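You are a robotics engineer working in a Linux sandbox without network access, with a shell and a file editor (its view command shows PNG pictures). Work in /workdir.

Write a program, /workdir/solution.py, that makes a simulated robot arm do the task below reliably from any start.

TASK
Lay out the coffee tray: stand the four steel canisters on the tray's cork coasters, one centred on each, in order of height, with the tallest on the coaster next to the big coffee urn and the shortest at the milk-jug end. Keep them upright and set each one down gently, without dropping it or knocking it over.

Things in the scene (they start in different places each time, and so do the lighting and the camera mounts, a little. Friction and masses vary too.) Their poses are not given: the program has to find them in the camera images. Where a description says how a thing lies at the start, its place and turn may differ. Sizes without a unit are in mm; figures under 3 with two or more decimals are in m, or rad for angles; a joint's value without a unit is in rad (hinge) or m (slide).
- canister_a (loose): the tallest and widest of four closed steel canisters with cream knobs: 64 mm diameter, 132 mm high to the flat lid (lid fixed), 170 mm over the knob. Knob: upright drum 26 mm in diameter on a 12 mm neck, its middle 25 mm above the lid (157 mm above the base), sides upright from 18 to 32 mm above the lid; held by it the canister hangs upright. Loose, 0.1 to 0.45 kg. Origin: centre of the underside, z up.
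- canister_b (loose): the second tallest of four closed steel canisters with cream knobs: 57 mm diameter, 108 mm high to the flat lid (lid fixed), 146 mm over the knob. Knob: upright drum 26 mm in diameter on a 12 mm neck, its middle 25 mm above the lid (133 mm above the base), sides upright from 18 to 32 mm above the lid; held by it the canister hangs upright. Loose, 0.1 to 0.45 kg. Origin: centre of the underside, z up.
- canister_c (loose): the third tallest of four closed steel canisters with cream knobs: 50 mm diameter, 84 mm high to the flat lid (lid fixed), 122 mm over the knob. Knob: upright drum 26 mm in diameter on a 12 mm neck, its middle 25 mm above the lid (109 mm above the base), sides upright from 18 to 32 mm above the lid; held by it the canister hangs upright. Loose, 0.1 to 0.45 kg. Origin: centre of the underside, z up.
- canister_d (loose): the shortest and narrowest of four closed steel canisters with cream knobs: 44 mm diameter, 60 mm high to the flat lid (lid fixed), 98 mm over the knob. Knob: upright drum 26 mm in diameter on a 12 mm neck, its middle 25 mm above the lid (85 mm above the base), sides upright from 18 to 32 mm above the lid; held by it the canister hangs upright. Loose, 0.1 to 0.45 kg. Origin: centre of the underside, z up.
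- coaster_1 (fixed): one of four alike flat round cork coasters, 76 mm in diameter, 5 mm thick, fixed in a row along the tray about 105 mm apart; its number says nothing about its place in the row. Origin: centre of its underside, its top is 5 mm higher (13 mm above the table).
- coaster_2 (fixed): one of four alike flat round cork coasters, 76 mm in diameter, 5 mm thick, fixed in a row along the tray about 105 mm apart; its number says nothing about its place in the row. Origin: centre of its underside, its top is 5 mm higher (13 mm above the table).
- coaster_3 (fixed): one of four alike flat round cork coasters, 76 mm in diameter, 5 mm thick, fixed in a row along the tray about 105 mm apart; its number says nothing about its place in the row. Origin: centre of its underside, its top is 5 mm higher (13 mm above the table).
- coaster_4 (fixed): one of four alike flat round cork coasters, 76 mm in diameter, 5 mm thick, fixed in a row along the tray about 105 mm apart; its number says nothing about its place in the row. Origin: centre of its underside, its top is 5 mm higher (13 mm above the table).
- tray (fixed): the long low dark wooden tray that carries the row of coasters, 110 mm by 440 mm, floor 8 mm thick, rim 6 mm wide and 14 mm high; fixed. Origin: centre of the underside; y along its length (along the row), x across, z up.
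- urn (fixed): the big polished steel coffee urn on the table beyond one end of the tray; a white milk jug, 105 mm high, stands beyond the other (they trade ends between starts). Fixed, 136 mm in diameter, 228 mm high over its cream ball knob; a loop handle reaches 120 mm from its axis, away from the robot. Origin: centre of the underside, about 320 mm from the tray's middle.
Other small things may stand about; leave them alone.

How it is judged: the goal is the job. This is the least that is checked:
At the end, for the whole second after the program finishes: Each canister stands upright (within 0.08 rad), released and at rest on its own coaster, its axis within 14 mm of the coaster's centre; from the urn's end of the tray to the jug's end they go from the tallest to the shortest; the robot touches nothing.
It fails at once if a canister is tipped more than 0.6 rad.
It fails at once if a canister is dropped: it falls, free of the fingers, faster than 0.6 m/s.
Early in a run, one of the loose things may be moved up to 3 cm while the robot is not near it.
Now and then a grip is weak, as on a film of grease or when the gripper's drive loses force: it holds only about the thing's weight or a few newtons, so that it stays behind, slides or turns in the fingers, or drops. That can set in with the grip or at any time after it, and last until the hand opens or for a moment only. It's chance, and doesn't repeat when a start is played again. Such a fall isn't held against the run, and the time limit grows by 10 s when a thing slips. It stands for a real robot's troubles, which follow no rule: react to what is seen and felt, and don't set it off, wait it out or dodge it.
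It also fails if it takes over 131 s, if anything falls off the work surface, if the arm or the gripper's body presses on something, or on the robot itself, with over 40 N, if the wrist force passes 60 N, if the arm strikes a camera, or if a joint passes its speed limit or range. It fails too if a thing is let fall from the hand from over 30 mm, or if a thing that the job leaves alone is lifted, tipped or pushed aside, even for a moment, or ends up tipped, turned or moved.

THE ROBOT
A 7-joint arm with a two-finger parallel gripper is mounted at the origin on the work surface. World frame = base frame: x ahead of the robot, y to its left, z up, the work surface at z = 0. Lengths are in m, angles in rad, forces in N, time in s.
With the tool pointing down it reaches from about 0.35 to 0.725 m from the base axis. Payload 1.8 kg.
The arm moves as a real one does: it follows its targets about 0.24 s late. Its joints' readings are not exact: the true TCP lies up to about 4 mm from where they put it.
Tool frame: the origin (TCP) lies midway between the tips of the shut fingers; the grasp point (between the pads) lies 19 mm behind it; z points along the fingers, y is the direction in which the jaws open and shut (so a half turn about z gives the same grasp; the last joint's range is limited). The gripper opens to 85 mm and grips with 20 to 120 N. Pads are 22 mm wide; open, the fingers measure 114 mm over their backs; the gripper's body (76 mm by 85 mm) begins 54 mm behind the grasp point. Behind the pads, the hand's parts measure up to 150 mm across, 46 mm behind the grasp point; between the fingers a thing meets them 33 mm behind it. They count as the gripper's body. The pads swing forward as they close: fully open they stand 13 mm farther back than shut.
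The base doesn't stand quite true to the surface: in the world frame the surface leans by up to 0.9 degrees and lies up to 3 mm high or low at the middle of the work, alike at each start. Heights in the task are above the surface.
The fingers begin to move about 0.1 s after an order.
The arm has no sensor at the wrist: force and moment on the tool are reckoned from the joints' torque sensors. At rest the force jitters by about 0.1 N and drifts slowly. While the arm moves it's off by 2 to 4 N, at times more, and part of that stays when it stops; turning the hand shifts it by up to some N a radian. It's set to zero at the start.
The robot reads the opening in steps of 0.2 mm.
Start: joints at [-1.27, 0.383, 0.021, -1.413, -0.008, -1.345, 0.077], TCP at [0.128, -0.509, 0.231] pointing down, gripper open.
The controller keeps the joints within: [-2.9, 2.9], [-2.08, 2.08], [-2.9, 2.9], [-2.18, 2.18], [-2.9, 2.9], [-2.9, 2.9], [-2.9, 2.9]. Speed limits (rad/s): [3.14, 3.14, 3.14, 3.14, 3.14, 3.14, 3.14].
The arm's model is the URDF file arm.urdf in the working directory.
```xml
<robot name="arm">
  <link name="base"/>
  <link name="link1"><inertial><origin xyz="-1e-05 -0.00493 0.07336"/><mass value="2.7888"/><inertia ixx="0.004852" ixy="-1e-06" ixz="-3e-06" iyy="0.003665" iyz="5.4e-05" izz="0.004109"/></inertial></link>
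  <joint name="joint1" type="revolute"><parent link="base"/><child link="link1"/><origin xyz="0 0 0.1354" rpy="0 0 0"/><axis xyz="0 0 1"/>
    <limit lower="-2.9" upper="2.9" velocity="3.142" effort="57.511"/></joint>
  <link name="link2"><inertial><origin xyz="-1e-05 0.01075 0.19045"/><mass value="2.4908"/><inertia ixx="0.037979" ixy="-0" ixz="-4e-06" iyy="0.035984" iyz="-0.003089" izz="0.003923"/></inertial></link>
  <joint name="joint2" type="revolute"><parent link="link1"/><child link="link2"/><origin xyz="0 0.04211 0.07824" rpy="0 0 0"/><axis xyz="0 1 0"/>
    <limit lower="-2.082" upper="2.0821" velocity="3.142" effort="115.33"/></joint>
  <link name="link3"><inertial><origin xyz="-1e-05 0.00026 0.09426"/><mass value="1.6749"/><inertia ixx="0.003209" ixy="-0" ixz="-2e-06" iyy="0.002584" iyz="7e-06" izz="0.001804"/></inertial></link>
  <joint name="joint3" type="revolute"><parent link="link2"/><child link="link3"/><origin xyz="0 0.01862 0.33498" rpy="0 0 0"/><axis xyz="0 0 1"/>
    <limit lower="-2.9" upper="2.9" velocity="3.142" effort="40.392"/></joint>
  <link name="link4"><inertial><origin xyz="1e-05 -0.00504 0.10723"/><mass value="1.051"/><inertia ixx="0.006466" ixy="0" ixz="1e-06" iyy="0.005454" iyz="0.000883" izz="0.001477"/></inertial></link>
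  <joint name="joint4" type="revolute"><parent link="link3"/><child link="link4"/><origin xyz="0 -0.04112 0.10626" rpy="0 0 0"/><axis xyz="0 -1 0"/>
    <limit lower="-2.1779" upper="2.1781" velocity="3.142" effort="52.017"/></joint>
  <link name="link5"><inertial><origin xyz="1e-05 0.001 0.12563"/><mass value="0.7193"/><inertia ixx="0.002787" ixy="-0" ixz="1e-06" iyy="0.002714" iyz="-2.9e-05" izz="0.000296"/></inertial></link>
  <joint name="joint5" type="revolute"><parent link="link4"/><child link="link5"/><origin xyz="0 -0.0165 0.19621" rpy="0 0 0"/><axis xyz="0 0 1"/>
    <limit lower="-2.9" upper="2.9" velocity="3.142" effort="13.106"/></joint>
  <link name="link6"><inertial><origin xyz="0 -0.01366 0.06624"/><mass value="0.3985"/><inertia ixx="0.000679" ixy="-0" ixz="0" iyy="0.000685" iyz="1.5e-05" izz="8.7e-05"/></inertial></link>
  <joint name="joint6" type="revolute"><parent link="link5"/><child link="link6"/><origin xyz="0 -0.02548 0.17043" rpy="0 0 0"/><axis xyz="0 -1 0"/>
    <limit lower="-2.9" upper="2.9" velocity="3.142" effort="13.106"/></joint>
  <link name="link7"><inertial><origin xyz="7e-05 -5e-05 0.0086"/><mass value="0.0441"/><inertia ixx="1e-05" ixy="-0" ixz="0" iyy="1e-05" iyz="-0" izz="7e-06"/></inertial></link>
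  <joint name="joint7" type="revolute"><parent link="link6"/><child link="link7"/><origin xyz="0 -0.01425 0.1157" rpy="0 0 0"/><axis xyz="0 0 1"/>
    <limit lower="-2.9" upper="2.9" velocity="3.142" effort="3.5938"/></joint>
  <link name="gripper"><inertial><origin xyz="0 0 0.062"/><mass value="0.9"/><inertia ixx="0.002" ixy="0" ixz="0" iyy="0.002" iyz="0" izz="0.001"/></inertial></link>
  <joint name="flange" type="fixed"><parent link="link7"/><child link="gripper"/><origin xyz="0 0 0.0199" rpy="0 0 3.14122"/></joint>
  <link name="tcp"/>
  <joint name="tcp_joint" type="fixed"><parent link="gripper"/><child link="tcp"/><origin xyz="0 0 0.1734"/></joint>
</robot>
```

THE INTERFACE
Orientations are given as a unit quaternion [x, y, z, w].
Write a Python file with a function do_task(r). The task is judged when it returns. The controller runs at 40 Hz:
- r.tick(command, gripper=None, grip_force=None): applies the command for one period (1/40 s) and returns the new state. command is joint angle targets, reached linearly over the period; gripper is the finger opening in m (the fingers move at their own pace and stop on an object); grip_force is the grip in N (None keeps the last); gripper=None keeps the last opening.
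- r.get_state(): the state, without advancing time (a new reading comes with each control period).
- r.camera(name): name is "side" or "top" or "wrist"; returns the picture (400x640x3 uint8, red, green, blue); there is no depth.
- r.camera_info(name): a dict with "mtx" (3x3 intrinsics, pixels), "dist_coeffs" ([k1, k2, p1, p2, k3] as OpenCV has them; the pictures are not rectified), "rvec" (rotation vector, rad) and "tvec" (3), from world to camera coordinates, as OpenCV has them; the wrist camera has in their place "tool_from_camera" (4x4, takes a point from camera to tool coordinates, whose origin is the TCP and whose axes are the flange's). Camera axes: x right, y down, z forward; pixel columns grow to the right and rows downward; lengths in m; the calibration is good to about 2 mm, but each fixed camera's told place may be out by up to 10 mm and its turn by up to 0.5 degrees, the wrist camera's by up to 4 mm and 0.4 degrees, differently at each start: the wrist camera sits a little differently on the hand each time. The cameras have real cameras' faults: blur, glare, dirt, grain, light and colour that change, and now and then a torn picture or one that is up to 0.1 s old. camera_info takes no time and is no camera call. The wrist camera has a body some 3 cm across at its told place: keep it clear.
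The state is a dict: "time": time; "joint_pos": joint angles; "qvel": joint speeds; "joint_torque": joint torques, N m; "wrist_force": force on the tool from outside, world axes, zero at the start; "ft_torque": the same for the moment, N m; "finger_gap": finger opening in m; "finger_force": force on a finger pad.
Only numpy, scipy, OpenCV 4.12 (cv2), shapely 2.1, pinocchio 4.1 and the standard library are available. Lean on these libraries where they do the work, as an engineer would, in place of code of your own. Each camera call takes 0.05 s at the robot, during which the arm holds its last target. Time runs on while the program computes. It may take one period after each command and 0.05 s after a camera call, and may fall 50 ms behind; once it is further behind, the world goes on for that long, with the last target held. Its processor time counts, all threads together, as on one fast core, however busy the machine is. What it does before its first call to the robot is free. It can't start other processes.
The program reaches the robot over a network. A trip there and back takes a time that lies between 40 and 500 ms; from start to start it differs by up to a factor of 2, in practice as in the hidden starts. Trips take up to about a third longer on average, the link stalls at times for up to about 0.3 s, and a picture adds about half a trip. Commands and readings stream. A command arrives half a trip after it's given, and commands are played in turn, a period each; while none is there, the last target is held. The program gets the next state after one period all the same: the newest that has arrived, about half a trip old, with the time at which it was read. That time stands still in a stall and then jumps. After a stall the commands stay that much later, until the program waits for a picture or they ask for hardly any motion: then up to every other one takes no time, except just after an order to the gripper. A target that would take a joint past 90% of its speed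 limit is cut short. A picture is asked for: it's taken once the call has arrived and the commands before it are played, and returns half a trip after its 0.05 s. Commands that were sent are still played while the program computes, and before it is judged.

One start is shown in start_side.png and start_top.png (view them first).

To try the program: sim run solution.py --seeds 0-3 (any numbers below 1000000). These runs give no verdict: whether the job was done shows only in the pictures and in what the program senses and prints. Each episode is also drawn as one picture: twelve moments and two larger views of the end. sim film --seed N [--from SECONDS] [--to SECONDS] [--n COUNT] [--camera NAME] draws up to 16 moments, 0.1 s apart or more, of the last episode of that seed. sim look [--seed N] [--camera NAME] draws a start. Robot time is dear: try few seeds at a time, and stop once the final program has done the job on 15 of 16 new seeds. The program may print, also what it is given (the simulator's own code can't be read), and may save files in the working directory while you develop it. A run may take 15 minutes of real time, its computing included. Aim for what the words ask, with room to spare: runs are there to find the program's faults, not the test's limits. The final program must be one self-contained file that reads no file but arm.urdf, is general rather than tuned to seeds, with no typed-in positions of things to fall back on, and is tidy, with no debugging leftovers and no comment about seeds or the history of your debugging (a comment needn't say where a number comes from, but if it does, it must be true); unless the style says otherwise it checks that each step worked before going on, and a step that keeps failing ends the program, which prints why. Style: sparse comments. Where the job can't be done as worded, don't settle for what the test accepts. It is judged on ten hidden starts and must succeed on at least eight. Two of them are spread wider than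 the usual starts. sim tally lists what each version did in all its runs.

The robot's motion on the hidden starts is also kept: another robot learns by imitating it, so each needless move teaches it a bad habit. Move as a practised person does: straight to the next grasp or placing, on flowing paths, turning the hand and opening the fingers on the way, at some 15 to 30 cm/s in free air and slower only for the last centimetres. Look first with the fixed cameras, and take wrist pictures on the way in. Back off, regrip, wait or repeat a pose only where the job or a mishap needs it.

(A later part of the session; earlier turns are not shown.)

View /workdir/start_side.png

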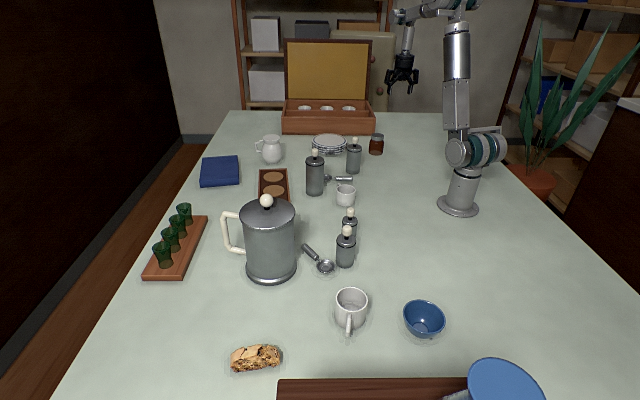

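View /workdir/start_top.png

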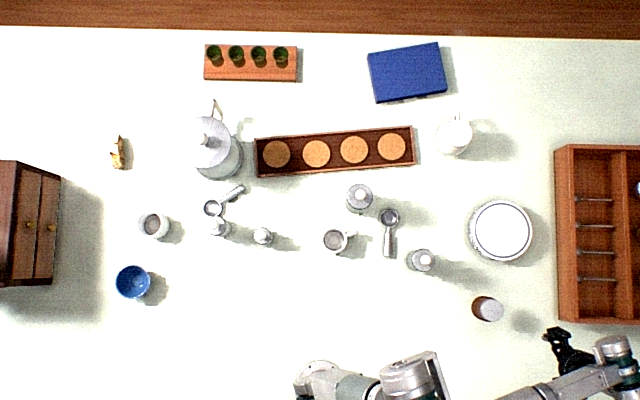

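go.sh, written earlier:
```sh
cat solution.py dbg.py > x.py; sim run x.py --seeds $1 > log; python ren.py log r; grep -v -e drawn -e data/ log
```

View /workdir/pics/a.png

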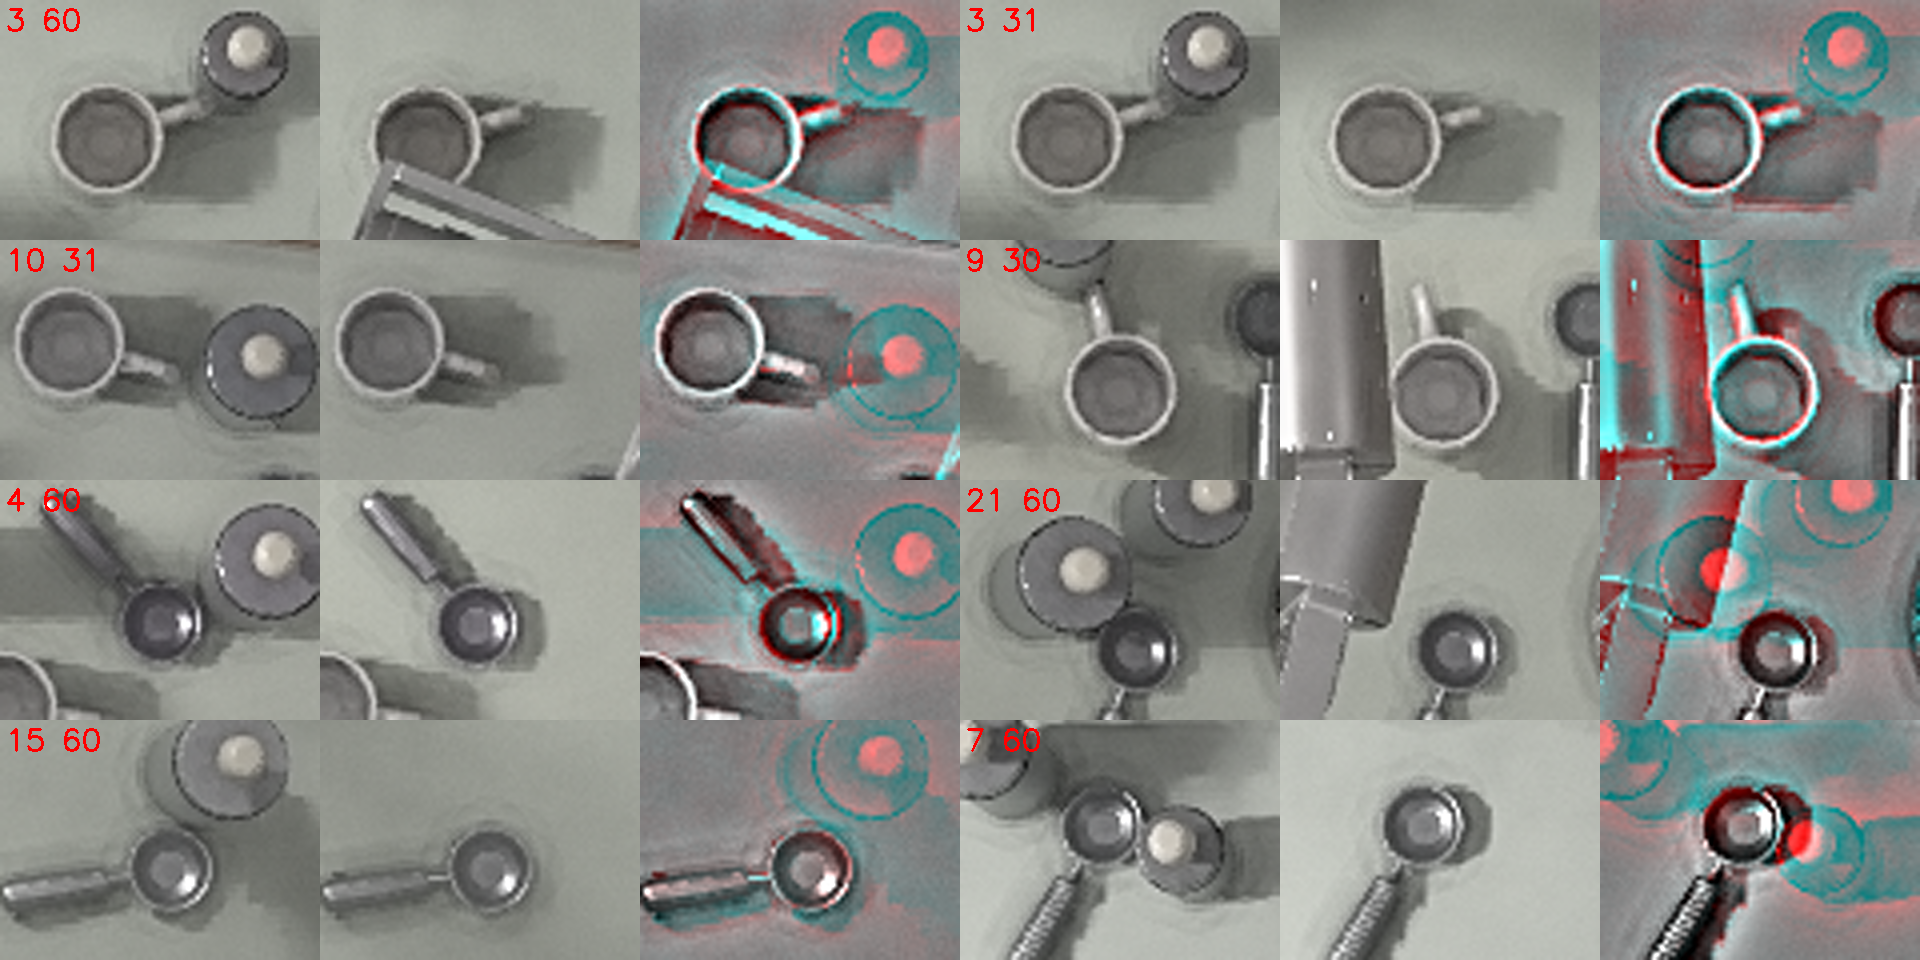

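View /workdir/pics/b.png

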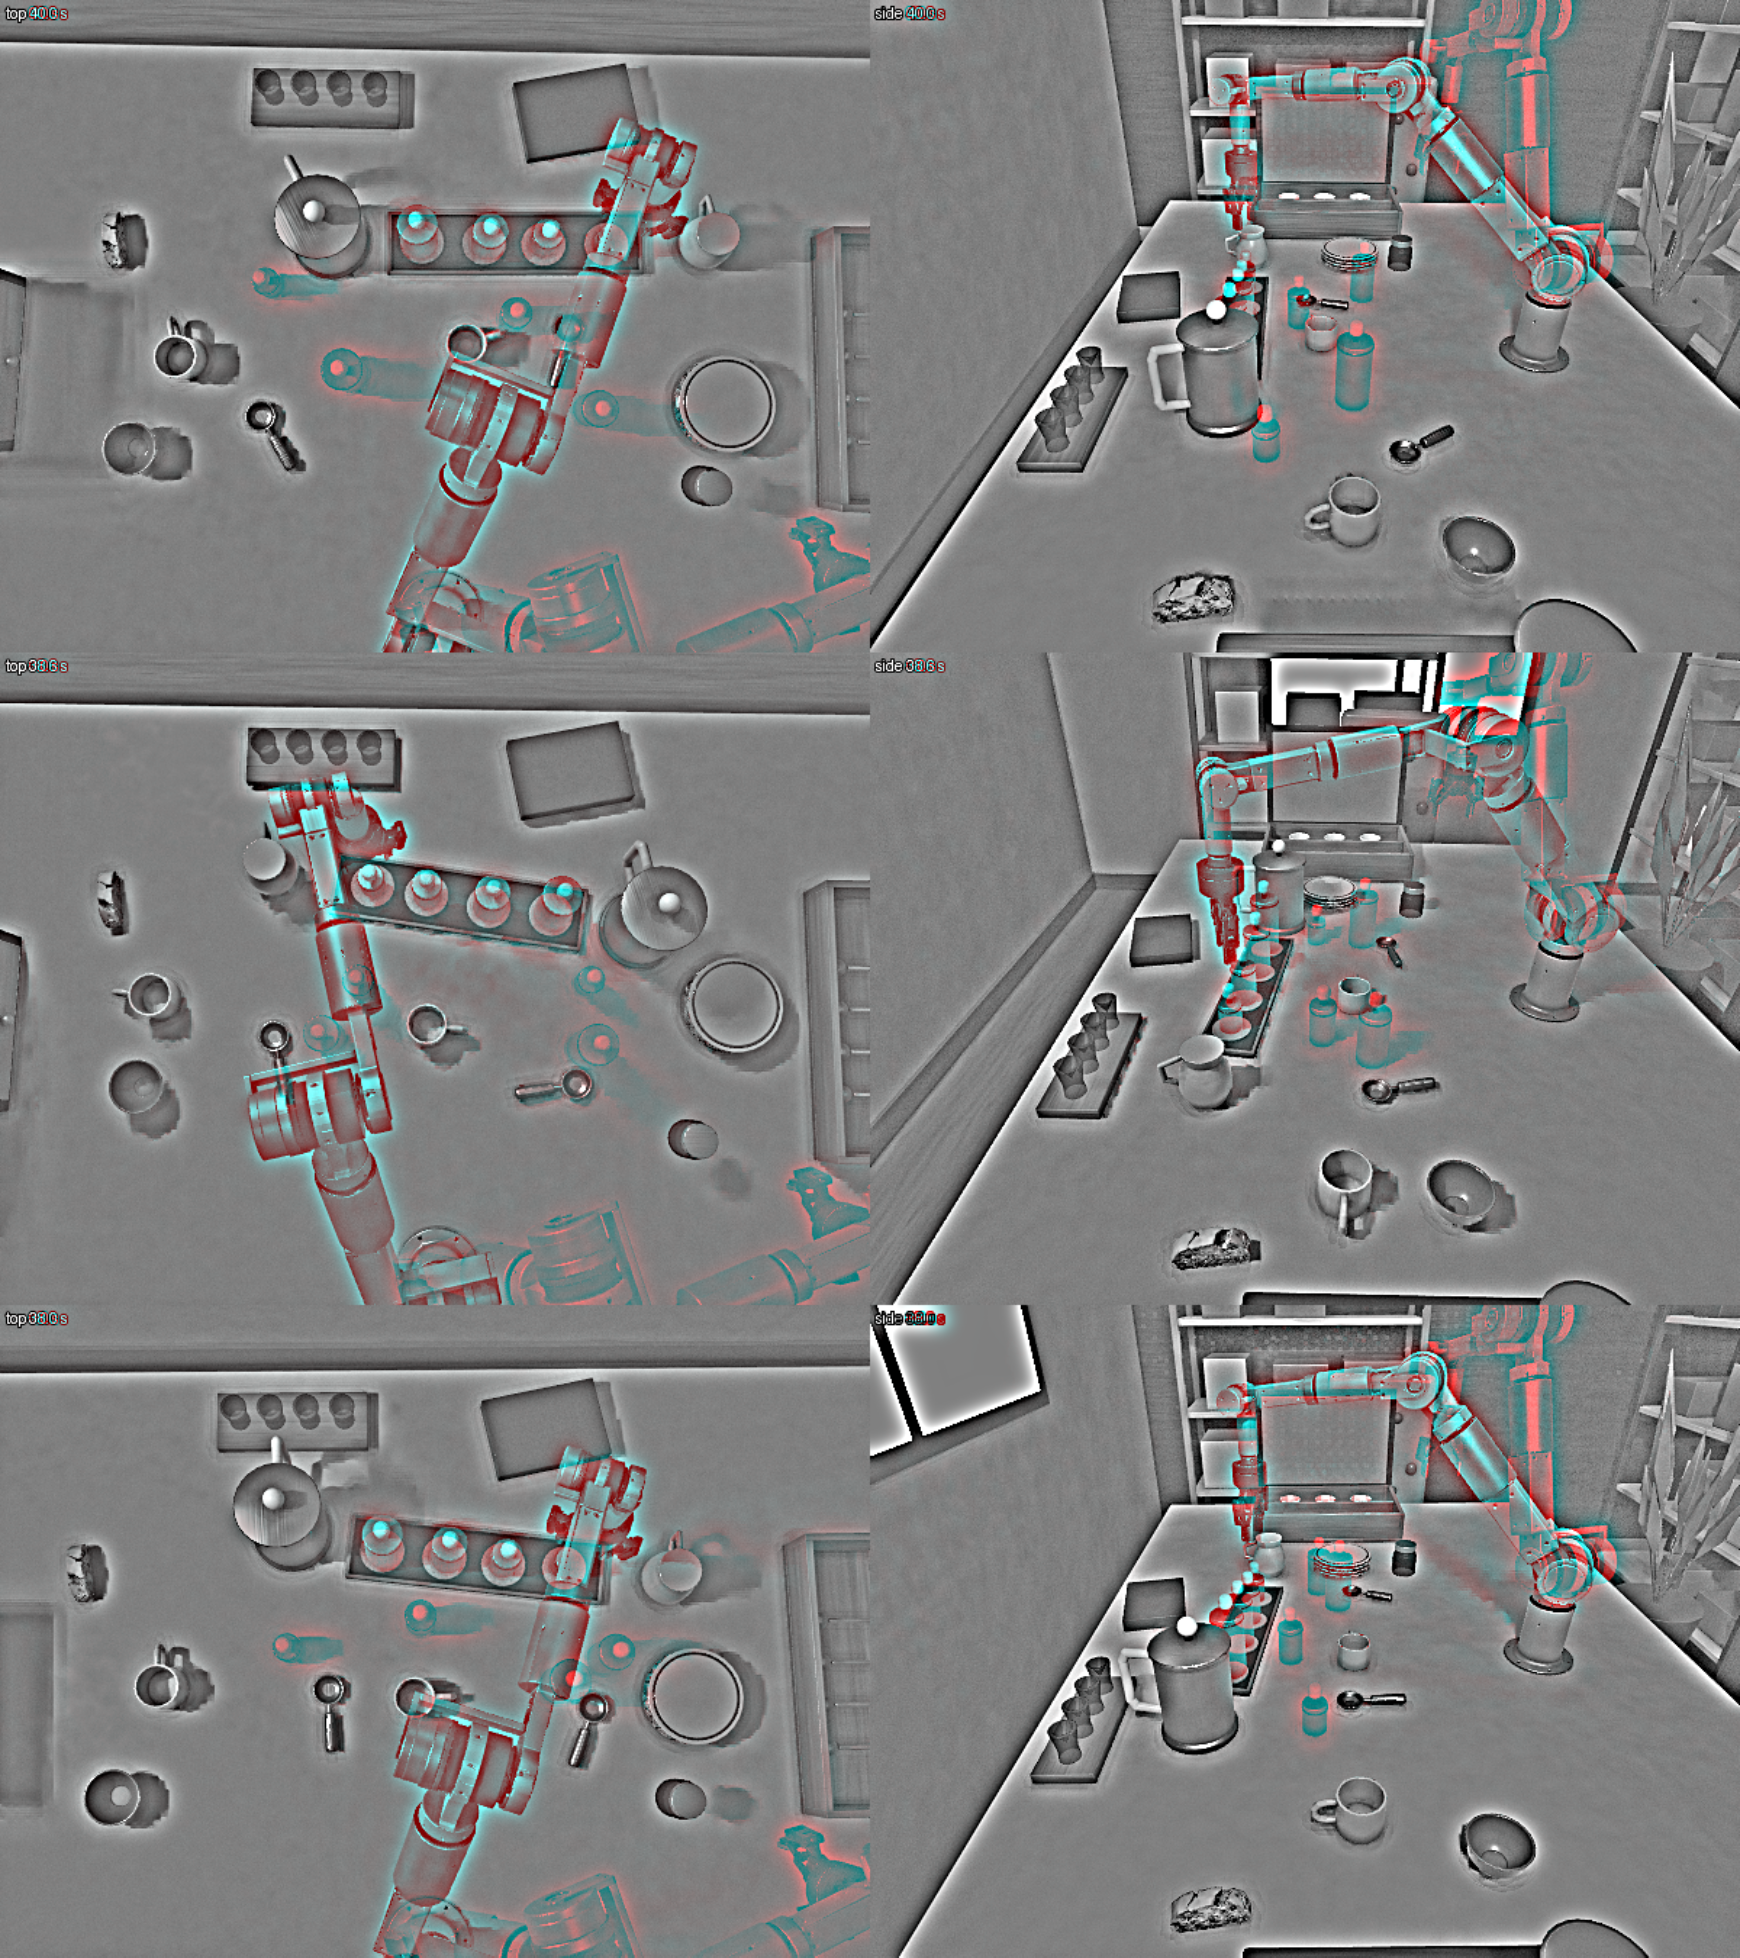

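```bash
cd /workdir && cat -n solution.py
```

```bash
cd /workdir && cat go.sh dbg.py rep.py ed.py df.py; sim tally | tail -40
```

```text
     1	"""Stand four canisters on the tray's coasters, the tallest next to the urn."""
     2	import itertools
     3	from collections import Counter, deque, namedtuple
     4	
     5	import cv2
     6	import numpy as np
     7	import pinocchio as pin
     8	from scipy import ndimage
     9	from scipy.interpolate import CubicHermiteSpline
    10	from scipy.optimize import minimize
    11	
    12	Size = namedtuple("Size", "radius height")
    13	SIZES = {"a": Size(0.032, 0.132), "b": Size(0.0285, 0.108), "c": Size(0.025, 0.084), "d": Size(0.022, 0.060)}
    14	KNOB_R, KNOB_MID, KNOB_TOP = 0.013, 0.025, 0.038
    15	COASTER_R, COASTER_Z = 0.038, 0.013
    16	ROW = 0.105 * np.array([-1.5, -0.5, 0.5, 1.5])
    17	TRAY_HALF = (0.22, 0.055)
    18	URN, URN_TOP, JUG, URN_OUT = Size(0.068, 0.185), 0.228, Size(0.05, 0.105), 0.32
    19	CLUTTER_H = 0.075  # cups and the like, which are not looked for
    20	
    21	TOP_CUE_WEIGHTS = (0.6, 0.2, 0.5, 0.2, 0.4, 0.3, 0.4, 0.5, 0.2)
    22	SIDE_CUE_WEIGHTS = (1.2, -0.3, 0.9, 0.6, 0.5, 0.2, 0.7, 0.4, 0.3)
    23	
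    24	DT = 1 / 40
    25	WIDE_OPEN, OPENING, GRIP_FORCE = 0.085, 0.060, 40
    26	TIP_OVER_LID, EMPTY_GAP, MAX_TRIES = 0.011, 0.019, 7
    27	SURVEY_Z = 0.36
    28	FAST, SLOW, CREEP, ACCEL, JOINT_SPEED = 0.28, 0.08, 0.015, 0.7, 1.5
    29	WRIST_ABOVE_TCP, SHOULDER_Z, MAX_STRETCH, MIN_RADIUS = 0.309, 0.214, 0.797, 0.33
    30	LAG = np.r_[0, 0, 0, 0.6, 0.85 ** np.arange(25)]  # weight of each recent command in the arm's present pose
    31	UP = np.float32([0, 0, 1])
    32	
    33	
    34	class Failure(Exception):
    35	    """Ends the program."""
    36	
    37	
    38	class Mishap(Exception):
    39	    """Calls for another try."""
    40	
    41	
    42	def unit(v):
    43	    return v / (np.linalg.norm(v, axis=-1, keepdims=True) + 1e-9)
    44	
    45	
    46	def distance(a, b):
    47	    return np.hypot(a[..., 0] - b[..., 0], a[..., 1] - b[..., 1])
    48	
    49	
    50	# Outlines: points and steps along an edge, for a batch of places. The steps' sense tells the brighter side.
    51	
    52	def arc(centre, radius, angles, step):
    53	    c, s = np.cos(angles), np.sin(angles)
    54	    points = centre[:, None] + radius * np.stack([c, s, 0 * c], -1)
    55	    return points, np.stack([-s * step, c * step, 0 * c], -1) * radius + 0 * points
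    56	
    57	
    58	def coaster_outline(place, n=32):
    59	    step = 2 * np.pi / n
    60	    return arc(place + COASTER_Z * UP, COASTER_R, np.float32([np.arange(n) * step]), step)
    61	
    62	
    63	def tray_outline(place, along):
    64	    along = np.float32([*along, 0])
    65	    corners = [i * TRAY_HALF[0] * along + j * TRAY_HALF[1] * np.cross(UP, along)
    66	               for i, j in ((1, 1), (1, -1), (-1, -1), (-1, 1))]
    67	    points, steps = [], []
    68	    for a, b, n in zip(corners, np.roll(corners, -1, 0), (4, 10, 4, 10)):
    69	        points += [a + (b - a) * (k + 0.5) / n for k in range(n)]
    70	        steps += [(b - a) / n] * n
    71	    return place[:, None] + 0.008 * UP + np.float32(points), np.float32(steps)
    72	
    73	
    74	def cylinder_outline(base, radius, height, eye, n=10):
    75	    to_eye = eye - base
    76	    facing = np.arctan2(to_eye[:, 1:2], to_eye[:, :1])
    77	    half = np.arccos(np.minimum(1, radius / (np.hypot(to_eye[:, :1], to_eye[:, 1:2]) + 1e-9)))
    78	    u = np.float32((np.arange(n) + 0.5) / n * 2 - 1)
    79	    parts = [arc(base, radius, facing + half * u, 2 * half / n),
    80	             arc(base + height * UP, radius, facing + np.pi + (np.pi - half) * u, 2 * (np.pi - half) / n)]
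    81	    for side in (1, -1):
    82	        points = arc(base, radius, facing + side * half, 0)[0] + (u[::2, None] + 1 + 1 / n) / 2 * height * UP
    83	        parts.append((points, (half[..., None] > 0) * UP * (side * height * 2 / n) + 0 * points))
    84	    points, steps = (np.concatenate(p, 1) for p in zip(*parts))
    85	    return points, -steps
    86	
    87	
    88	def lid_outline(base, size, eye):
    89	    return cylinder_outline(base + (size.height - 0.012) * UP, size.radius + 0.0007, 0.010, eye, 16)
    90	
    91	
    92	def knob_outline(base, size, eye, n=14, only_over_lid=False):
    93	    centre = base + (size.height + KNOB_MID) * UP
    94	    ray = unit(eye - centre)[:, None]
    95	    e1 = unit(np.cross(UP, ray))
    96	    e2 = np.cross(ray, e1)
    97	    a = np.float32((np.arange(n) + 0.25) * 2 * np.pi / n)[:, None]
    98	    normal = np.cos(a) * e1 + np.sin(a) * e2
    99	    points = centre[:, None] + 0.0055 * (unit(normal * (1 - UP)) + np.sign(normal) * UP) + 0.007 * normal
   100	    steps = (np.cos(a) * e2 - np.sin(a) * e1) * (KNOB_R * 2 * np.pi / n)
   101	    if only_over_lid:
   102	        behind = points - ray * (points[..., 2:] - base[:, None, 2:] - size.height) / ray[..., 2:]
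   103	        steps = steps * (distance(behind, base[:, None]) < size.radius)[..., None]
   104	    return points, steps
   105	
   106	
   107	def edge_field(rgb, mix, blur, sharpness):
   108	    """Gradients of a colour mix that saturate where they stand out from noise and their surroundings."""
   109	    grey = cv2.GaussianBlur(rgb @ np.float32(mix), (0, 0), blur)
   110	    gx, gy = cv2.Scharr(grey, -1, 1, 0, scale=1 / 32), cv2.Scharr(grey, -1, 0, 1, scale=1 / 32)
   111	    size = cv2.magnitude(gx, gy)
   112	    floor = 0.3 + 2 * float(np.median(size[::4, ::4])) + sharpness * cv2.blur(size, (9, 9))
   113	    scale = cv2.magnitude(size, floor)
   114	    return cv2.merge([gx / scale, gy / scale])
   115	
   116	
   117	class View:
   118	    """A rectified picture and the pose of its camera."""
   119	
   120	    def __init__(self, picture, info, pose):
   121	        self.eye = np.float32(pose[:3, 3])
   122	        self.to_pixels = info["mtx"] @ np.linalg.inv(pose)[:3]
   123	        self.rgb = np.float32(cv2.undistort(picture, info["mtx"], info["dist_coeffs"]))
   124	        self.smooth = cv2.GaussianBlur(self.rgb, (0, 0), 1.2)
   125	        self.table = np.percentile(self.smooth[100:360:4, 160:480:4], 65, (0, 1)).astype(np.float32)
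   126	
   127	    def project(self, points):
   128	        px = cv2.perspectiveTransform(np.float32(points).reshape(1, -1, 3), self.to_pixels)
   129	        return px.reshape(*points.shape[:-1], 2)
   130	
   131	    def sees(self, points, border):
   132	        px = self.project(points)
   133	        return ((px > border) & (px < np.array(self.rgb.shape[1::-1]) - border)).all(-1)
   134	
   135	    def match(self, outline, *fields, signed=True):
   136	        """How well the outline runs along edges, up to 1."""
   137	        points, steps = outline
   138	        px = self.project(points)
   139	        d = self.project(points + 0.05 * steps) - px
   140	        length = np.hypot(d[..., 0], d[..., 1])
   141	        edges = [cv2.remap(field, px, None, cv2.INTER_LINEAR) for field in fields]
   142	        agree = np.array([e[..., 0] * d[..., 1] - e[..., 1] * d[..., 0] for e in edges]) / (length + 1e-9)
   143	        agree = (agree if signed else np.abs(agree)).max(0)
   144	        return (agree * agree * agree * length).sum(-1) / (length.sum(-1) + 1e-9)
   145	
   146	    def colour(self, points):
   147	        """Mean log colour of each group of points, relative to the table's."""
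   148	        rgb = cv2.remap(self.smooth, self.project(points), None, cv2.INTER_LINEAR)
   149	        return np.log((rgb + 5) / (self.table + 5)).mean(1).T
   150	
   151	    def knob_and_lid(self, bases, size):
   152	        to_eye = self.eye - bases
   153	        angles = np.arctan2(to_eye[:, 1:2], to_eye[:, :1]) + np.float32([-1.3, -0.65, 0, 0.65, 1.3])
   154	        return (self.colour(bases[:, None] + (size.height + 0.028) * UP),
   155	                self.colour(arc(bases + size.height * UP, 0.75 * size.radius, angles, 0)[0]))
   156	
   157	    def coaster_score(self, places):
   158	        return self.match(coaster_outline(places), self.warm)
   159	
   160	
   161	class FixedView(View):
   162	    def __init__(self, r, name, weights):
   163	        info = r.camera_info(name)
   164	        T = np.eye(4)
   165	        T[:3, :3], T[:3, 3] = cv2.Rodrigues(info["rvec"])[0], info["tvec"]
   166	        picture = cv2.addWeighted(r.camera(name), 0.5, r.camera(name), 0.5, 0)
   167	        super().__init__(picture, info, np.linalg.inv(T))
   168	        self.warm = edge_field(self.rgb, (0.6, 0.3, 0.1), 1.0, 0.4)
   169	        self.weights = np.float32(weights)
   170	
   171	    def canister_score(self, bases, size):
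   172	        knob, lid = self.knob_and_lid(bases, size)
   173	        cream = knob[0] - knob[2]
   174	        too_colourful = np.clip(np.abs(lid[0] - lid[2]) - 0.12, 0, 0.5) + np.clip(cream - 0.4, 0, 0.5)
   175	        body_edge = self.match(cylinder_outline(bases, *size, self.eye), self.warm)
   176	        knob_edge = self.match(knob_outline(bases, size, self.eye, only_over_lid=True), self.warm)
   177	        return self.weights @ [body_edge, knob_edge, np.minimum(body_edge, knob_edge),
   178	                               self.match(lid_outline(bases, size, self.eye), self.warm, signed=False),
   179	                               self.match(knob_outline(bases, size, self.eye), self.warm, signed=False),
   180	                               np.clip(knob[0] - lid[0], -0.3, 0.6), np.clip(knob[0], -1, 0.1),
   181	                               np.clip(cream, -0.2, 0.12), -too_colourful]
   182	
   183	    def urn_score(self, bases):
   184	        return self.match(cylinder_outline(bases, URN.radius - 0.002, URN.height, self.eye), self.warm)
   185	
   186	
   187	class WristView(View):
   188	    def __init__(self, picture, info, tool):
   189	        super().__init__(picture, info, tool @ info["tool_from_camera"])
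   190	        self.grey = edge_field(self.rgb, (-0.3, 2.3, -1), 1.6, 0.7)
   191	        self.warm = edge_field(self.rgb, (2.5, 0, -2), 1.6, 0.7)
   192	        self.tcp = tool[:3, 3]
   193	
   194	    def lid_and_knob_edges(self, bases, size):
   195	        return (self.match(lid_outline(bases, size, self.eye), self.grey, self.warm, signed=False),
   196	                self.match(knob_outline(bases, size, self.eye, 20, only_over_lid=True), self.warm))
   197	
   198	    def canister_score(self, bases, size):
   199	        lid, knob_on_lid = self.lid_and_knob_edges(bases, size)
   200	        knob = self.match(knob_outline(bases, size, self.eye, 20), self.grey, self.warm, signed=False)
   201	        return lid + (knob + knob_on_lid) / 2
   202	
   203	    def search(self, score, centre, reach, z_play, step):
   204	        """The best-scoring place within reach of centre, and its score."""
   205	        offsets = np.arange(-reach, reach + step / 2, step)
   206	        grid = np.stack(np.meshgrid(offsets, offsets, 0), -1).reshape(-1, 3)
   207	        grid = np.float32(grid[np.linalg.norm(grid, axis=1) <= reach] + centre)
   208	        start = np.float64(grid[in_batches(score, grid).argmax()])
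   209	        sight = (self.eye - start) / (self.eye[2] - start[2])
   210	
   211	        def place(p):
   212	            return start + [p[0], p[1], 0] + z_play * np.tanh(p[2] / 0.005) * sight
   213	
   214	        fit = minimize(lambda p: -score(np.float32([place(p)]))[0], np.zeros(3), method="Nelder-Mead",
   215	                       options=dict(initial_simplex=np.eye(4, 3, -1) * 0.0012, xatol=2e-4, fatol=1, maxfev=70))
   216	        return place(fit.x), -fit.fun
   217	
   218	    def fit_canister(self, size, centre, reach, z_play=0.012):
   219	        step = (self.eye[2] - centre[2] - size.height) / 90
   220	        return self.search(lambda p: self.canister_score(p, size), centre, reach, z_play, step)
   221	
   222	    def track_canister(self, size, centre, reach, z_play=0.012):
   223	        """The base of a canister that is known to be about there, and may be partly hidden."""
   224	        place, score = self.fit_canister(size, centre, reach, z_play)
   225	        return place if score > 0.4 else None
   226	
   227	    def in_hand(self, size, slides=(0,)):
   228	        """The held canister's base relative to the TCP; off centre only on clear evidence."""
   229	        hanging = self.tcp - (size.height + TIP_OVER_LID) * UP
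   230	        base, score = self.fit_canister(size, hanging, 0.004, 0.006)
   231	        other, rival = max((self.fit_canister(size, hanging - s * UP, 0.016) for s in slides), key=lambda fit: fit[1])
   232	        if rival > score + 0.12:
   233	            base, score = other, rival
   234	        return (base if score > 0.4 else hanging) - self.tcp
   235	
   236	    def find_canister(self, size, centre, reach):
   237	        """The base of a canister in plain view, if it is of this size."""
   238	        place, score = self.fit_canister(size, centre, reach)
   239	        lid_edge, knob_edge = self.lid_and_knob_edges(np.float32([place]), size)
   240	        knob, lid = (colour[0] - colour[2] for colour in self.knob_and_lid(np.float32([place]), size))
   241	        cream_on_steel = max(0.015, lid + 0.06) < knob < 0.3
   242	        if not (cream_on_steel and score > 0.5 and knob_edge > 0.15 and lid_edge > max(0.2, 0.55 * knob_edge)):
   243	            return None
   244	        sight = (self.eye - place - size.height * UP) / (self.eye[2] - place[2] - size.height)
   245	        for rival in SIZES.values():
   246	            if score < 1.05 and 0 < abs(rival.height - size.height) < 0.03:
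   247	                same_spot = np.r_[place[:2] + (rival.height - size.height) * sight[:2], centre[2]]
   248	                if self.fit_canister(rival, same_spot, 0.008)[1] > score:
   249	                    return None
   250	        return place
   251	
   252	    def find_coaster(self, centre, reach):
   253	        place, score = self.search(self.coaster_score, np.r_[centre, 0], reach, 0.0, 0.003)
   254	        return place[:2] if score > 0.12 else None
   255	
   256	
   257	# The first look: score maps over the table, from the fixed cameras.
   258	
   259	STEP = 0.004
   260	GRID = np.float32(np.stack(np.meshgrid(np.arange(0.18, 0.82, STEP), np.arange(-0.6, 0.6, STEP), 0,
   261	                                       indexing="ij"), -1)[:, :, 0])
   262	RADIUS = distance(GRID, np.zeros(2))
   263	
   264	
   265	def in_batches(score, places):
   266	    return np.concatenate([score(p) for p in np.array_split(places, len(places) // 1500 + 1)])
   267	
   268	
   269	def score_map(score, where):
   270	    scores = np.zeros(where.shape, np.float32)
   271	    if where.any():
   272	        scores[where] = in_batches(score, GRID[where])
   273	    return scores
   274	
   275	
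   276	def near(xy, radius):
   277	    return distance(GRID, xy) < radius
   278	
   279	
   280	def peak(scores):
   281	    i = np.unravel_index(scores.argmax(), scores.shape)
   282	    return np.float64(GRID[i][:2]), float(scores[i])
   283	
   284	
   285	def peaks(scores, count, apart):
< truncated lines 286-549 >
...n self.data.oMf[self.frame].homogeneous.copy()
   550	
   551	    def position(self):
   552	        return self.tool(self.state["joint_pos"])[:3, 3]
   553	
   554	    def solve(self, pose, q):
   555	        c, s = np.cos(pose[3]), np.sin(pose[3])
   556	        wanted = np.array([[c, s, 0], [s, -c, 0], [0, 0, -1]])
   557	        moving = [0, 1, 3, 4, 5, 6]
   558	        q = q.copy()
   559	        for _ in range(2):
   560	            tool = self.tool(q)
   561	            error = np.r_[pose[:3] - tool[:3, 3], pin.log3(wanted @ tool[:3, :3].T)]
   562	            J = pin.computeFrameJacobian(self.model, self.data, q, self.frame, pin.LOCAL_WORLD_ALIGNED)[:, moving]
   563	            q[moving] += np.linalg.solve(J.T @ J + 1e-5 * np.eye(6), J.T @ error)
   564	        if np.linalg.norm(error[:3]) > 0.003 or (np.abs(q) > self.model.upperPositionLimit - 0.02).any():
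   565	            raise Failure(f"{pose[:3].round(3)} is out of reach")
   566	        return q
   567	
   568	    def tick(self, pose=None, **grip):
   569	        if pose is not None:
   570	            self.q, self.goal = self.solve(pose, self.q), pose
   571	        self.state = self.r.tick(self.q, **grip)
   572	        self.sent.appendleft(self.q)
   573	        if self.holding and self.state["finger_gap"] < EMPTY_GAP:
   574	            self.holding = False
   575	            raise Mishap("it slipped out of the fingers")
   576	
   577	    def timed(self, path, top_speed=FAST, first=0.0, last=0.0):
   578	        """One pose per period along the path, from speed first to speed last."""
   579	        steps = np.diff(path[:, :3], axis=0)
   580	        ds = np.linalg.norm(steps, axis=1) + 1e-6
   581	        joints = list(itertools.accumulate(path[1:], lambda q, pose: self.solve(pose, q), initial=self.q))
   582	        by_joints = JOINT_SPEED * ds / (np.abs(np.diff(joints, axis=0)).max(1) + 1e-9)
   583	        bend = np.linalg.norm(np.diff(unit(steps), axis=0), axis=1) / ds[1:]
   584	        limit = np.minimum(np.sqrt(ACCEL / (bend + 1e-6)), np.minimum(by_joints[1:], top_speed))
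   585	        speed = np.r_[first, limit, last]
   586	        for i in range(len(ds)):
   587	            speed[i + 1] = min(speed[i + 1], np.sqrt(speed[i] ** 2 + 2 * ACCEL * ds[i]))
   588	        for i in reversed(range(len(ds))):
   589	            speed[i] = min(speed[i], np.sqrt(speed[i + 1] ** 2 + ACCEL * ds[i]))
   590	        times = np.r_[0, (2 * ds / (speed[1:] + speed[:-1])).cumsum()]
   591	        ticks = np.linspace(0, times[-1], int(times[-1] / DT) + 2)[1:]
   592	        return np.stack([np.interp(ticks, times, x) for x in path.T], -1)
   593	
   594	    def follow(self, path, top_speed=FAST, first=0.0, last=0.0, **grip):
   595	        for pose in self.timed(path, top_speed, first, last):
   596	            self.tick(pose, **grip)
   597	
   598	    def settle(self, within):
   599	        for _ in range(60):
   600	            if np.linalg.norm(self.position() - self.goal[:3]) < within:
   601	                return
   602	            self.tick()
   603	        raise Failure("the arm does not reach its target")
   604	
   605	    def look(self):
   606	        # The picture dates from between two readings; the arm's lag tells where between.
   607	        before = self.state
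   608	        picture = self.r.camera("wrist")
   609	        after = self.state = self.r.get_state()
   610	        span = max(after["time"] - before["time"], 1e-3)
   611	        between = CubicHermiteSpline([0, span], [before["joint_pos"], after["joint_pos"]],
   612	                                     [before["qvel"], after["qvel"]])(np.linspace(0, span, 30))
   613	        q = between[np.linalg.norm(between - np.average(self.sent, 0, LAG), axis=1).argmin()]
   614	        self.sent.extendleft([self.q] * 6)
   615	        return WristView(picture, self.camera, self.tool(q))
   616	
   617	    def grip(self):
   618	        """Closes on a knob, and returns a picture taken as the pads arrive."""
   619	        for _ in range(60):
   620	            self.tick(gripper=0.0, grip_force=GRIP_FORCE)
   621	            if self.state["finger_gap"] < 0.042:
   622	                break
   623	        view = self.look()
   624	        for _ in range(40):
   625	            before = self.state
   626	            self.tick()
   627	            if self.state["time"] > before["time"] and abs(self.state["finger_gap"] - before["finger_gap"]) < 0.0003:
   628	                break
   629	        if abs(self.state["finger_gap"] - 2 * KNOB_R) > 0.006:
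   630	            raise Mishap("the fingers did not close on its knob")
   631	        self.holding = True
   632	        return view
   633	
   634	    def release(self):
   635	        self.holding = False
   636	        for _ in range(80):
   637	            self.tick(gripper=OPENING)
   638	            if self.state["finger_gap"] > 0.036:
   639	                return
   640	        raise Failure("the fingers do not open")
   641	
   642	    def touch_down(self, path, lowest):
   643	        """Follows the path and creeps on down, until something bears the load or to the height lowest."""
   644	        creep = [path[-1] - [0, 0, d, 0] for d in np.arange(0, path[-1, 2] - lowest, CREEP * DT)[1:]]
   645	        forces = []
   646	        for pose in [*self.timed(path, SLOW, SLOW / 2, CREEP), *creep]:
   647	            self.tick(pose)
   648	            forces.append(self.state["wrist_force"][2])
   649	            height = self.position()[2]
   650	            # Well above the expected height it takes more force to count as contact.
   651	            threshold = 3.5 if height < path[-1, 2] + 0.003 else 9
   652	            if len(forces) > 6 and min(forces[-2:]) > np.median(forces[:-3][-20:]) + threshold:
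   653	                self.tick(np.r_[pose[:2], height, pose[3]])
   654	                return
   655	        for _ in range(10):
   656	            self.tick()
   657	
   658	
   659	class Job:
   660	    def __init__(self, r):
   661	        self.arm = Arm(r)
   662	        self.scene = Scene(r)
   663	        self.rise = 0.0
   664	        self.opening = WIDE_OPEN
   665	
   666	    def travel(self, end, drop, last=0.0):
   667	        path = route(self.arm.goal, end, self.rise, drop, self.scene.obstacles())
   668	        self.arm.follow(path, last=last, gripper=self.opening)
   669	        self.rise = 0.0
   670	
   671	    def scan(self, sought):
   672	        """Looks for the sought canisters all over one wrist picture, and for the rest where they should be."""
   673	        scene = self.scene
   674	        self.arm.settle(0.006)
   675	        view = self.arm.look()
   676	        found = {}
   677	        for name, size in SIZES.items():
   678	            where = view.sees(GRID + size.height * UP, 25) & (RADIUS < 0.78)
   679	            if name not in sought & scene.doubtful:
   680	                where &= near(scene.canisters[name], 0.07)
   681	            knobs = score_map(lambda p: view.match(knob_outline(p, size, view.eye, 10, True), view.warm), where)
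   682	            scores = score_map(lambda p: view.canister_score(p, size), ndimage.maximum_filter(knobs, 3) > 0.1)
   683	            for xy, score in peaks(scores, 3, 0.03):
   684	                floor = scene.floor(xy)
   685	                place = view.find_canister(size, floor, 0.008) if score > 0.25 else None
   686	                if (place is not None and abs(place[2] - floor[2]) < 0.011
   687	                        and all(distance(place, other) > 0.04 for other in found.values())):
   688	                    found[name] = place[:2]
   689	                    break
   690	        scene.update(found)
   691	
   692	    def survey(self, spot, sought):
   693	        self.travel(np.r_[spot, SURVEY_Z, np.arctan2(spot[1], spot[0])], 0)
   694	        self.scan(sought)
   695	
   696	    def clear_doubts(self):
   697	        """Looks from above where the doubtful canisters may be, then over the whole reach."""
   698	        arm, scene = self.arm, self.scene
   699	        for name in sorted(scene.doubtful, key=lambda n: distance(scene.canisters[n], arm.goal)):
   700	            if name in scene.doubtful:
   701	                xy = scene.canisters[name]
   702	                self.survey(unit(xy) * np.clip(np.hypot(*xy), 0.48, 0.6), {name})
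   703	        spots = [radius * np.array([np.cos(b), np.sin(b)]) for radius in (0.45, 0.6) for b in (-0.7, 0, 0.7)]
   704	        while scene.doubtful and spots:
   705	            spots.sort(key=lambda spot: -distance(spot, arm.goal))
   706	            self.survey(spots.pop(), set(SIZES))
   707	        if scene.doubtful:
   708	            raise Failure(f"canister {', '.join(sorted(scene.doubtful))} is not to be seen standing upright")
   709	
   710	    def locate(self, name, method, reach, **options):
   711	        place = method(SIZES[name], self.scene.base(name), reach, **options)
   712	        if place is None:
   713	            self.scene.doubtful.add(name)
   714	            raise Mishap("it is not where it was expected")
   715	        self.scene.canisters[name] = place[:2]
   716	
   717	    def grasp_pose(self, name):
   718	        point = self.scene.base(name) + (SIZES[name].height + TIP_OVER_LID) * UP
   719	        return facing_pose(point, self.scene.obstacles(without=name))
   720	
   721	    def reach_for(self, name):
   722	        """Brings the open fingers round the knob."""
   723	        arm, scene = self.arm, self.scene
   724	        grasp = self.grasp_pose(name)
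   725	        if distance(arm.goal, grasp) > (0.05 if arm.goal[2] > grasp[2] + 0.035 else 0.016):
   726	            self.travel(grasp + [0, 0, 0.05, 0], 0.02, last=SLOW)
   727	            self.locate(name, arm.look().find_canister, 0.055)
   728	            grasp = self.grasp_pose(name)
   729	        self.rise = 0.02
   730	        aside = distance(arm.goal, grasp) > 0.012 and arm.goal[2] > grasp[2] + 0.035
   731	        arm.follow(glide(arm.goal, grasp, 0.035 * aside), 0.15, first=SLOW / 2)
   732	        arm.settle(0.012)
   733	        self.locate(name, arm.look().track_canister, 0.036)
   734	        if distance(scene.canisters[name], grasp) > 0.004:
   735	            arm.follow(glide(grasp, np.r_[scene.canisters[name], grasp[2:]]), 0.12)
   736	            arm.settle(0.008)
   737	
   738	    def pick(self, name):
   739	        arm, scene = self.arm, self.scene
   740	        self.reach_for(name)
   741	        self.opening = OPENING
   742	        view = arm.grip()
   743	        offset = view.in_hand(SIZES[name])[:2]
   744	        scene.canisters[name] = view.tcp[:2] + offset
   745	        if abs(offset @ outward(arm.goal)[:2]) > 0.007:
   746	            raise Mishap("its knob is at the edge of the pads")
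   747	        for other in SIZES.keys() - scene.placed - {name}:
   748	            if view.sees(scene.base(other) + SIZES[other].height * UP, 25):
   749	                place = view.find_canister(SIZES[other], scene.base(other), 0.045)
   750	                if place is not None:
   751	                    scene.canisters[other] = place[:2]
   752	
   753	    def sight_coaster(self, name):
   754	        arm, scene = self.arm, self.scene
   755	        for _ in range(3):
   756	            view = arm.look()
   757	            found = view.find_coaster(scene.coasters[name], 0.045)
   758	            if found is not None:
   759	                scene.correct_coaster(name, found)
   760	                return view
   761	            arm.follow(glide(arm.goal, arm.goal - 0.015 * outward(arm.goal) + [0, 0, 0.02, 0]), 0.12)
   762	            arm.settle(0.003)
   763	        raise Failure(f"the coaster for canister {name} is not to be seen")
   764	
   765	    def place(self, name):
   766	        arm, scene, size = self.arm, self.scene, SIZES[name]
   767	        hang = size.height + TIP_OVER_LID
   768	        obstacles = scene.obstacles(without=name)
   769	        above = facing_pose(np.r_[scene.coasters[name], COASTER_Z + hang + 0.028], obstacles)
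   770	        # Coming in a little short keeps the coaster's far edge in view past the canister.
   771	        above = above - (0.004 if scene.measured else 0.012) * outward(above)
   772	        arm.follow(route(arm.goal, above, 0.03, 0.012, obstacles, size), last=SLOW)
   773	        in_hand = self.sight_coaster(name).in_hand(size, slides=(0, 0.012))
   774	        target = np.r_[scene.coasters[name] - in_hand[:2], COASTER_Z + max(hang, -in_hand[2]) + 0.002, above[3]]
   775	        arm.touch_down(glide(arm.goal, target), COASTER_Z + hang - 0.014)
   776	        arm.release()
   777	        scene.canisters[name] = scene.coasters[name]
   778	
   779	    def check(self, name):
   780	        scene = self.scene
   781	        view = self.arm.look()
   782	        self.locate(name, view.track_canister, 0.025, z_play=0.005)
   783	        coaster = view.find_coaster(scene.coasters[name], 0.01)
   784	        error = distance(scene.canisters[name], scene.coasters[name] if coaster is None else coaster)
   785	        if error > 0.008:
   786	            raise Mishap(f"it stands {1000 * error:.0f} mm off centre")
   787	        scene.placed.add(name)
   788	        print(f"canister {name} stands {1000 * error:.1f} mm from its coaster's centre")
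   789	        following = scene.next_canister()
   790	        if following and (coaster := view.find_coaster(scene.coasters[following], 0.025)) is not None:
   791	            scene.correct_coaster(following, coaster)
   792	
   793	    def recover(self, name):
   794	        arm, scene = self.arm, self.scene
   795	        lost = arm.state["finger_gap"] < EMPTY_GAP
   796	        if lost:
   797	            scene.canisters[name] = arm.position()[:2]
   798	            scene.doubtful.add(name)
   799	        arm.release()
   800	        if lost:
   801	            self.scan({name})
   802	
   803	    def run(self):
   804	        mishaps = Counter()
   805	        while name := self.scene.next_canister():
   806	            if self.scene.doubtful:
   807	                self.clear_doubts()
   808	                continue
   809	            try:
   810	                self.pick(name)
   811	                self.place(name)
   812	                self.check(name)
   813	            except Mishap as mishap:
   814	                print(f"canister {name}: {mishap}")
   815	                mishaps[name] += 1
   816	                self.recover(name)
   817	                if mishaps[name] == MAX_TRIES:
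   818	                    raise Failure(f"canister {name} could not be placed in {MAX_TRIES} tries") from mishap
   819	        self.arm.follow(glide(self.arm.goal, self.arm.goal + [0, 0, 0.09, 0]))
   820	        self.arm.settle(0.005)
   821	
   822	
   823	def do_task(r):
   824	    try:
   825	        Job(r).run()
   826	    except Failure as failure:
   827	        print(f"stopped: {failure}")
```

```text
cat solution.py dbg.py > x.py; sim run x.py --seeds $1 > log; python ren.py log r; grep -v -e drawn -e data/ log

import pickle,os,time as _t
REC={'log':[],'pics':[],'ev':[]}
class _R:
    def __init__(s,r):s.r=r;s.camera_info=r.camera_info;s.get_state=r.get_state
    def tick(s,q,**k):
        st=s.r.tick(q,**k);REC['log'].append((np.array(q),k,st));return st
    def camera(s,n):
        s0=s.r.get_state();im=s.r.camera(n);REC['pics'].append((n,im,s0,s.r.get_state()));return im
def _wrap(cls,n):
    f=getattr(cls,n)
    def g(s,*a,**k):
        REC['ev'].append((n,len(REC['log']),len(REC['pics'])))
        return f(s,*a,**k)
    setattr(cls,n,g)
for c,ns in((Arm,'follow grip release touch_down look'),(Job,'pick place scan recover')):
    for n in ns.split():_wrap(c,n)
_s=WristView.search
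def _search(s,score,centre,reach,z,step):
    p,sc=_s(s,score,centre,reach,z,step);REC['ev'].append(('fit',len(REC['log']),len(REC['pics']),np.array(centre),reach,p,sc,s.tcp,z));return p,sc
WristView.search=_search
_do=do_task
def do_task(r):
    for n in('top','side','wrist'):REC[n+'_info']=r.camera_info(n)
    try:_do(_R(r))
    finally:
        f=f"data/r{_t.time_ns()}_{os.getpid()}.pkl";pickle.dump(REC,open(f,"wb"));print(f)
from off import *
def load(i):return pickle.load(open(f'data/r{i}.pkl','rb'))
arm=Arm(Fake('data/s0.pkl'))
def fits(i):
    d=load(i)
    for e in d['ev']:
        t=d['log'][min(e[1],len(d['log'])-1)][2]['time']
        if e[0]=='fit':print('      fit pic',e[2]-1,'prior',e[3],'reach',e[4],'->',(e[5]*1000).round(1),'%.2f'%e[6],'rel',((e[5]-e[7])*1000).round(1))
        else:print('%.2f'%t,e[0],e[1])
def sheet(i,idx=None,cols=3):
    d=load(i);P=[(k,p) for k,p in enumerate(d['pics']) if p[0]=='wrist' and (idx is None or k in idx)][:12];ims=[]
    for k,p in P:
        im=p[1][:,:,::-1].copy();cv2.putText(im,f'{k} t={p[3]["time"]:.1f}',(5,20),0,.6,(0,0,255),2);ims.append(im)
    while len(ims)%cols:ims.append(ims[0]*0)
    cv2.imwrite('pics/a.png',np.vstack([np.hstack(ims[j:j+cols]) for j in range(0,len(ims),cols)]))
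def trace(i,a,b,st=1):
    for k,(q,g,s) in list(enumerate(load(i)['log']))[a:b:st]:
        print(k,'%.2f'%s['time'],(arm.tool(q)[:3,3]*1000).round(1),(arm.tool(s['joint_pos'])[:3,3]*1000).round(1),s['wrist_force'].round(1),'%.1f %.1f'%(s['finger_gap']*1000,s['finger_force']),g.get('gripper'))
def plot(seeds):
    rows=[]
    for i in seeds:
        d=load(i);T=np.array([s['time'] for _,_,s in d['log']]);P=np.array([arm.tool(s['joint_pos'])[:3,3] for _,_,s in d['log']]);G=np.array([s['finger_gap'] for _,_,s in d['log']])
        F=np.array([s['wrist_force'][2] for _,_,s in d['log']])
        tt=np.arange(T[0],T[-1],.05);Q=np.array([np.interp(tt,T,x) for x in P.T]).T;V=np.linalg.norm(np.gradient(Q,.05,axis=0),axis=1)
        im=np.full((330,1900,3),255,np.uint8)
        for y in(0,.1,.2,.3):cv2.line(im,(0,int(320-y*1000)),(1500,int(320-y*1000)),(220,220,220))
        for t,y,c in((tt,V,(0,0,255)),(T,P[:,2],(255,0,0)),(T,G,(0,150,0))):cv2.polylines(im,[np.int32(np.c_[t*33,320-y*1000])],0,c,1,cv2.LINE_AA)
        for k in range(len(P)-1):cv2.line(im,*[(int(1700-p[1]*380),int(350-p[0]*380-30)) for p in P[k:k+2]],(0,0,255) if G[k]<.03 else (255,0,0),1,cv2.LINE_AA)
        cv2.putText(im,str(i),(5,20),0,.7,0,2);rows.append(im)
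    cv2.imwrite('pics/a.png',np.vstack(rows))
def slips(i,n=16):
    d=load(i)
    for e in d['ev']:
        if e[0]=='recover':
            g=[x for x in d['ev'] if x[0]=='place' and x[1]<e[1]]
            s=d['log'][e[1]-1][2]
            if s['finger_gap']<.02 and g:
                k=g[-1][1];print(i,'lost %.2f s after lift began, tcp'%(s['time']-d['log'][k][2]['time']),arm.tool(s['joint_pos'])[:3,3],'from',arm.tool(d['log'][k][2]['joint_pos'])[:3,3],'force',[round(x[2]['finger_force']) for x in d['log'][k:e[1]:3]])
s=open('solution.py').read()
def rep(a,b):
    global s
    assert s.count(a)>=1,a
    s=s.replace(a,b)
def between(a,b,new):
    global s
    i=s.index(a);j=s.index(b,i);s=s[:i]+new+s[j:]
def save():open('solution.py','w').write(s)
import subprocess,re,cv2,numpy as np,sys
def pair(seed,a,b,cam='top'):
    o=subprocess.run(f'sim film --seed {seed} --from {a} --to {b} --n 2 --camera {cam}',shell=True,capture_output=True,text=True).stdout
    im=cv2.imread(re.search(r'/workdir\S+png',o)[0]);return im[:,:600],im[:,600:]
def anag(a,b):
    f=lambda x:(lambda g:np.uint8(np.clip(128+2*(g-cv2.GaussianBlur(g,(0,0),6)),0,255)))(np.float32(cv2.cvtColor(x,cv2.COLOR_BGR2GRAY)))
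    return np.dstack([f(b),f(b),f(a)])
if __name__=='__main__':
    S=list(map(int,sys.argv[1:]));o=[]
    for s in S:
        x=cv2.resize(anag(*pair(s,0,60))[170:370,70:550],None,fx=2,fy=2,interpolation=cv2.INTER_CUBIC);cv2.putText(x,str(s),(5,30),0,1,(0,255,255),2);o.append(x)
    if len(o)%2:o.append(o[0]*0)
    cv2.imwrite('pics/a.png',np.vstack([np.hstack(o[k:k+2]) for k in range(0,len(o),2)]))
version 1, grab.py: 2 runs, on seeds 0-1; peak wrist force 0 N, highest fall 0 mm, largest shift of a thing to be left alone 0 mm
version 2, grab.py: 24 runs, on seeds 0-23; peak wrist force 0 N, highest fall 0 mm, largest shift of a thing to be left alone 0 mm
version 3, x.py: 4 runs, on seeds 8-11; peak wrist force 2 N, highest fall 0 mm, largest shift of a thing to be left alone 0 mm
version 4, x.py: 2 runs, on seeds 2-3; peak wrist force 9 N, highest fall 0 mm, largest shift of a thing to be left alone 0 mm
version 5, x.py: 4 runs, on seeds 4-7; peak wrist force 15 N, highest fall 0 mm, largest shift of a thing to be left alone 4 mm
version 6, x.py: 4 runs, on seeds 8-11; peak wrist force 16 N, highest fall 0 mm, largest shift of a thing to be left alone 5 mm
version 7, x.py: 6 runs, on seeds 100-105; peak wrist force 15 N, highest fall 0 mm, largest shift of a thing to be left alone 0 mm
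version 8, x.py: 3 runs, on seeds 3,15,21; peak wrist force 20 N, highest fall 0 mm, largest shift of a thing to be left alone 5 mm
version 9, solution.py: 10 runs, on seeds 200-209; peak wrist force 15 N, highest fall 0 mm, largest shift of a thing to be left alone 1 mm
version 10, x.py: 1 runs, on seeds 207; peak wrist force 12 N, highest fall 0 mm, largest shift of a thing to be left alone 0 mm
version 11, solution.py as it stands: 16 runs, on seeds 300-315; peak wrist force 18 N, highest fall 0 mm, largest shift of a thing to be left alone 6 mm
```

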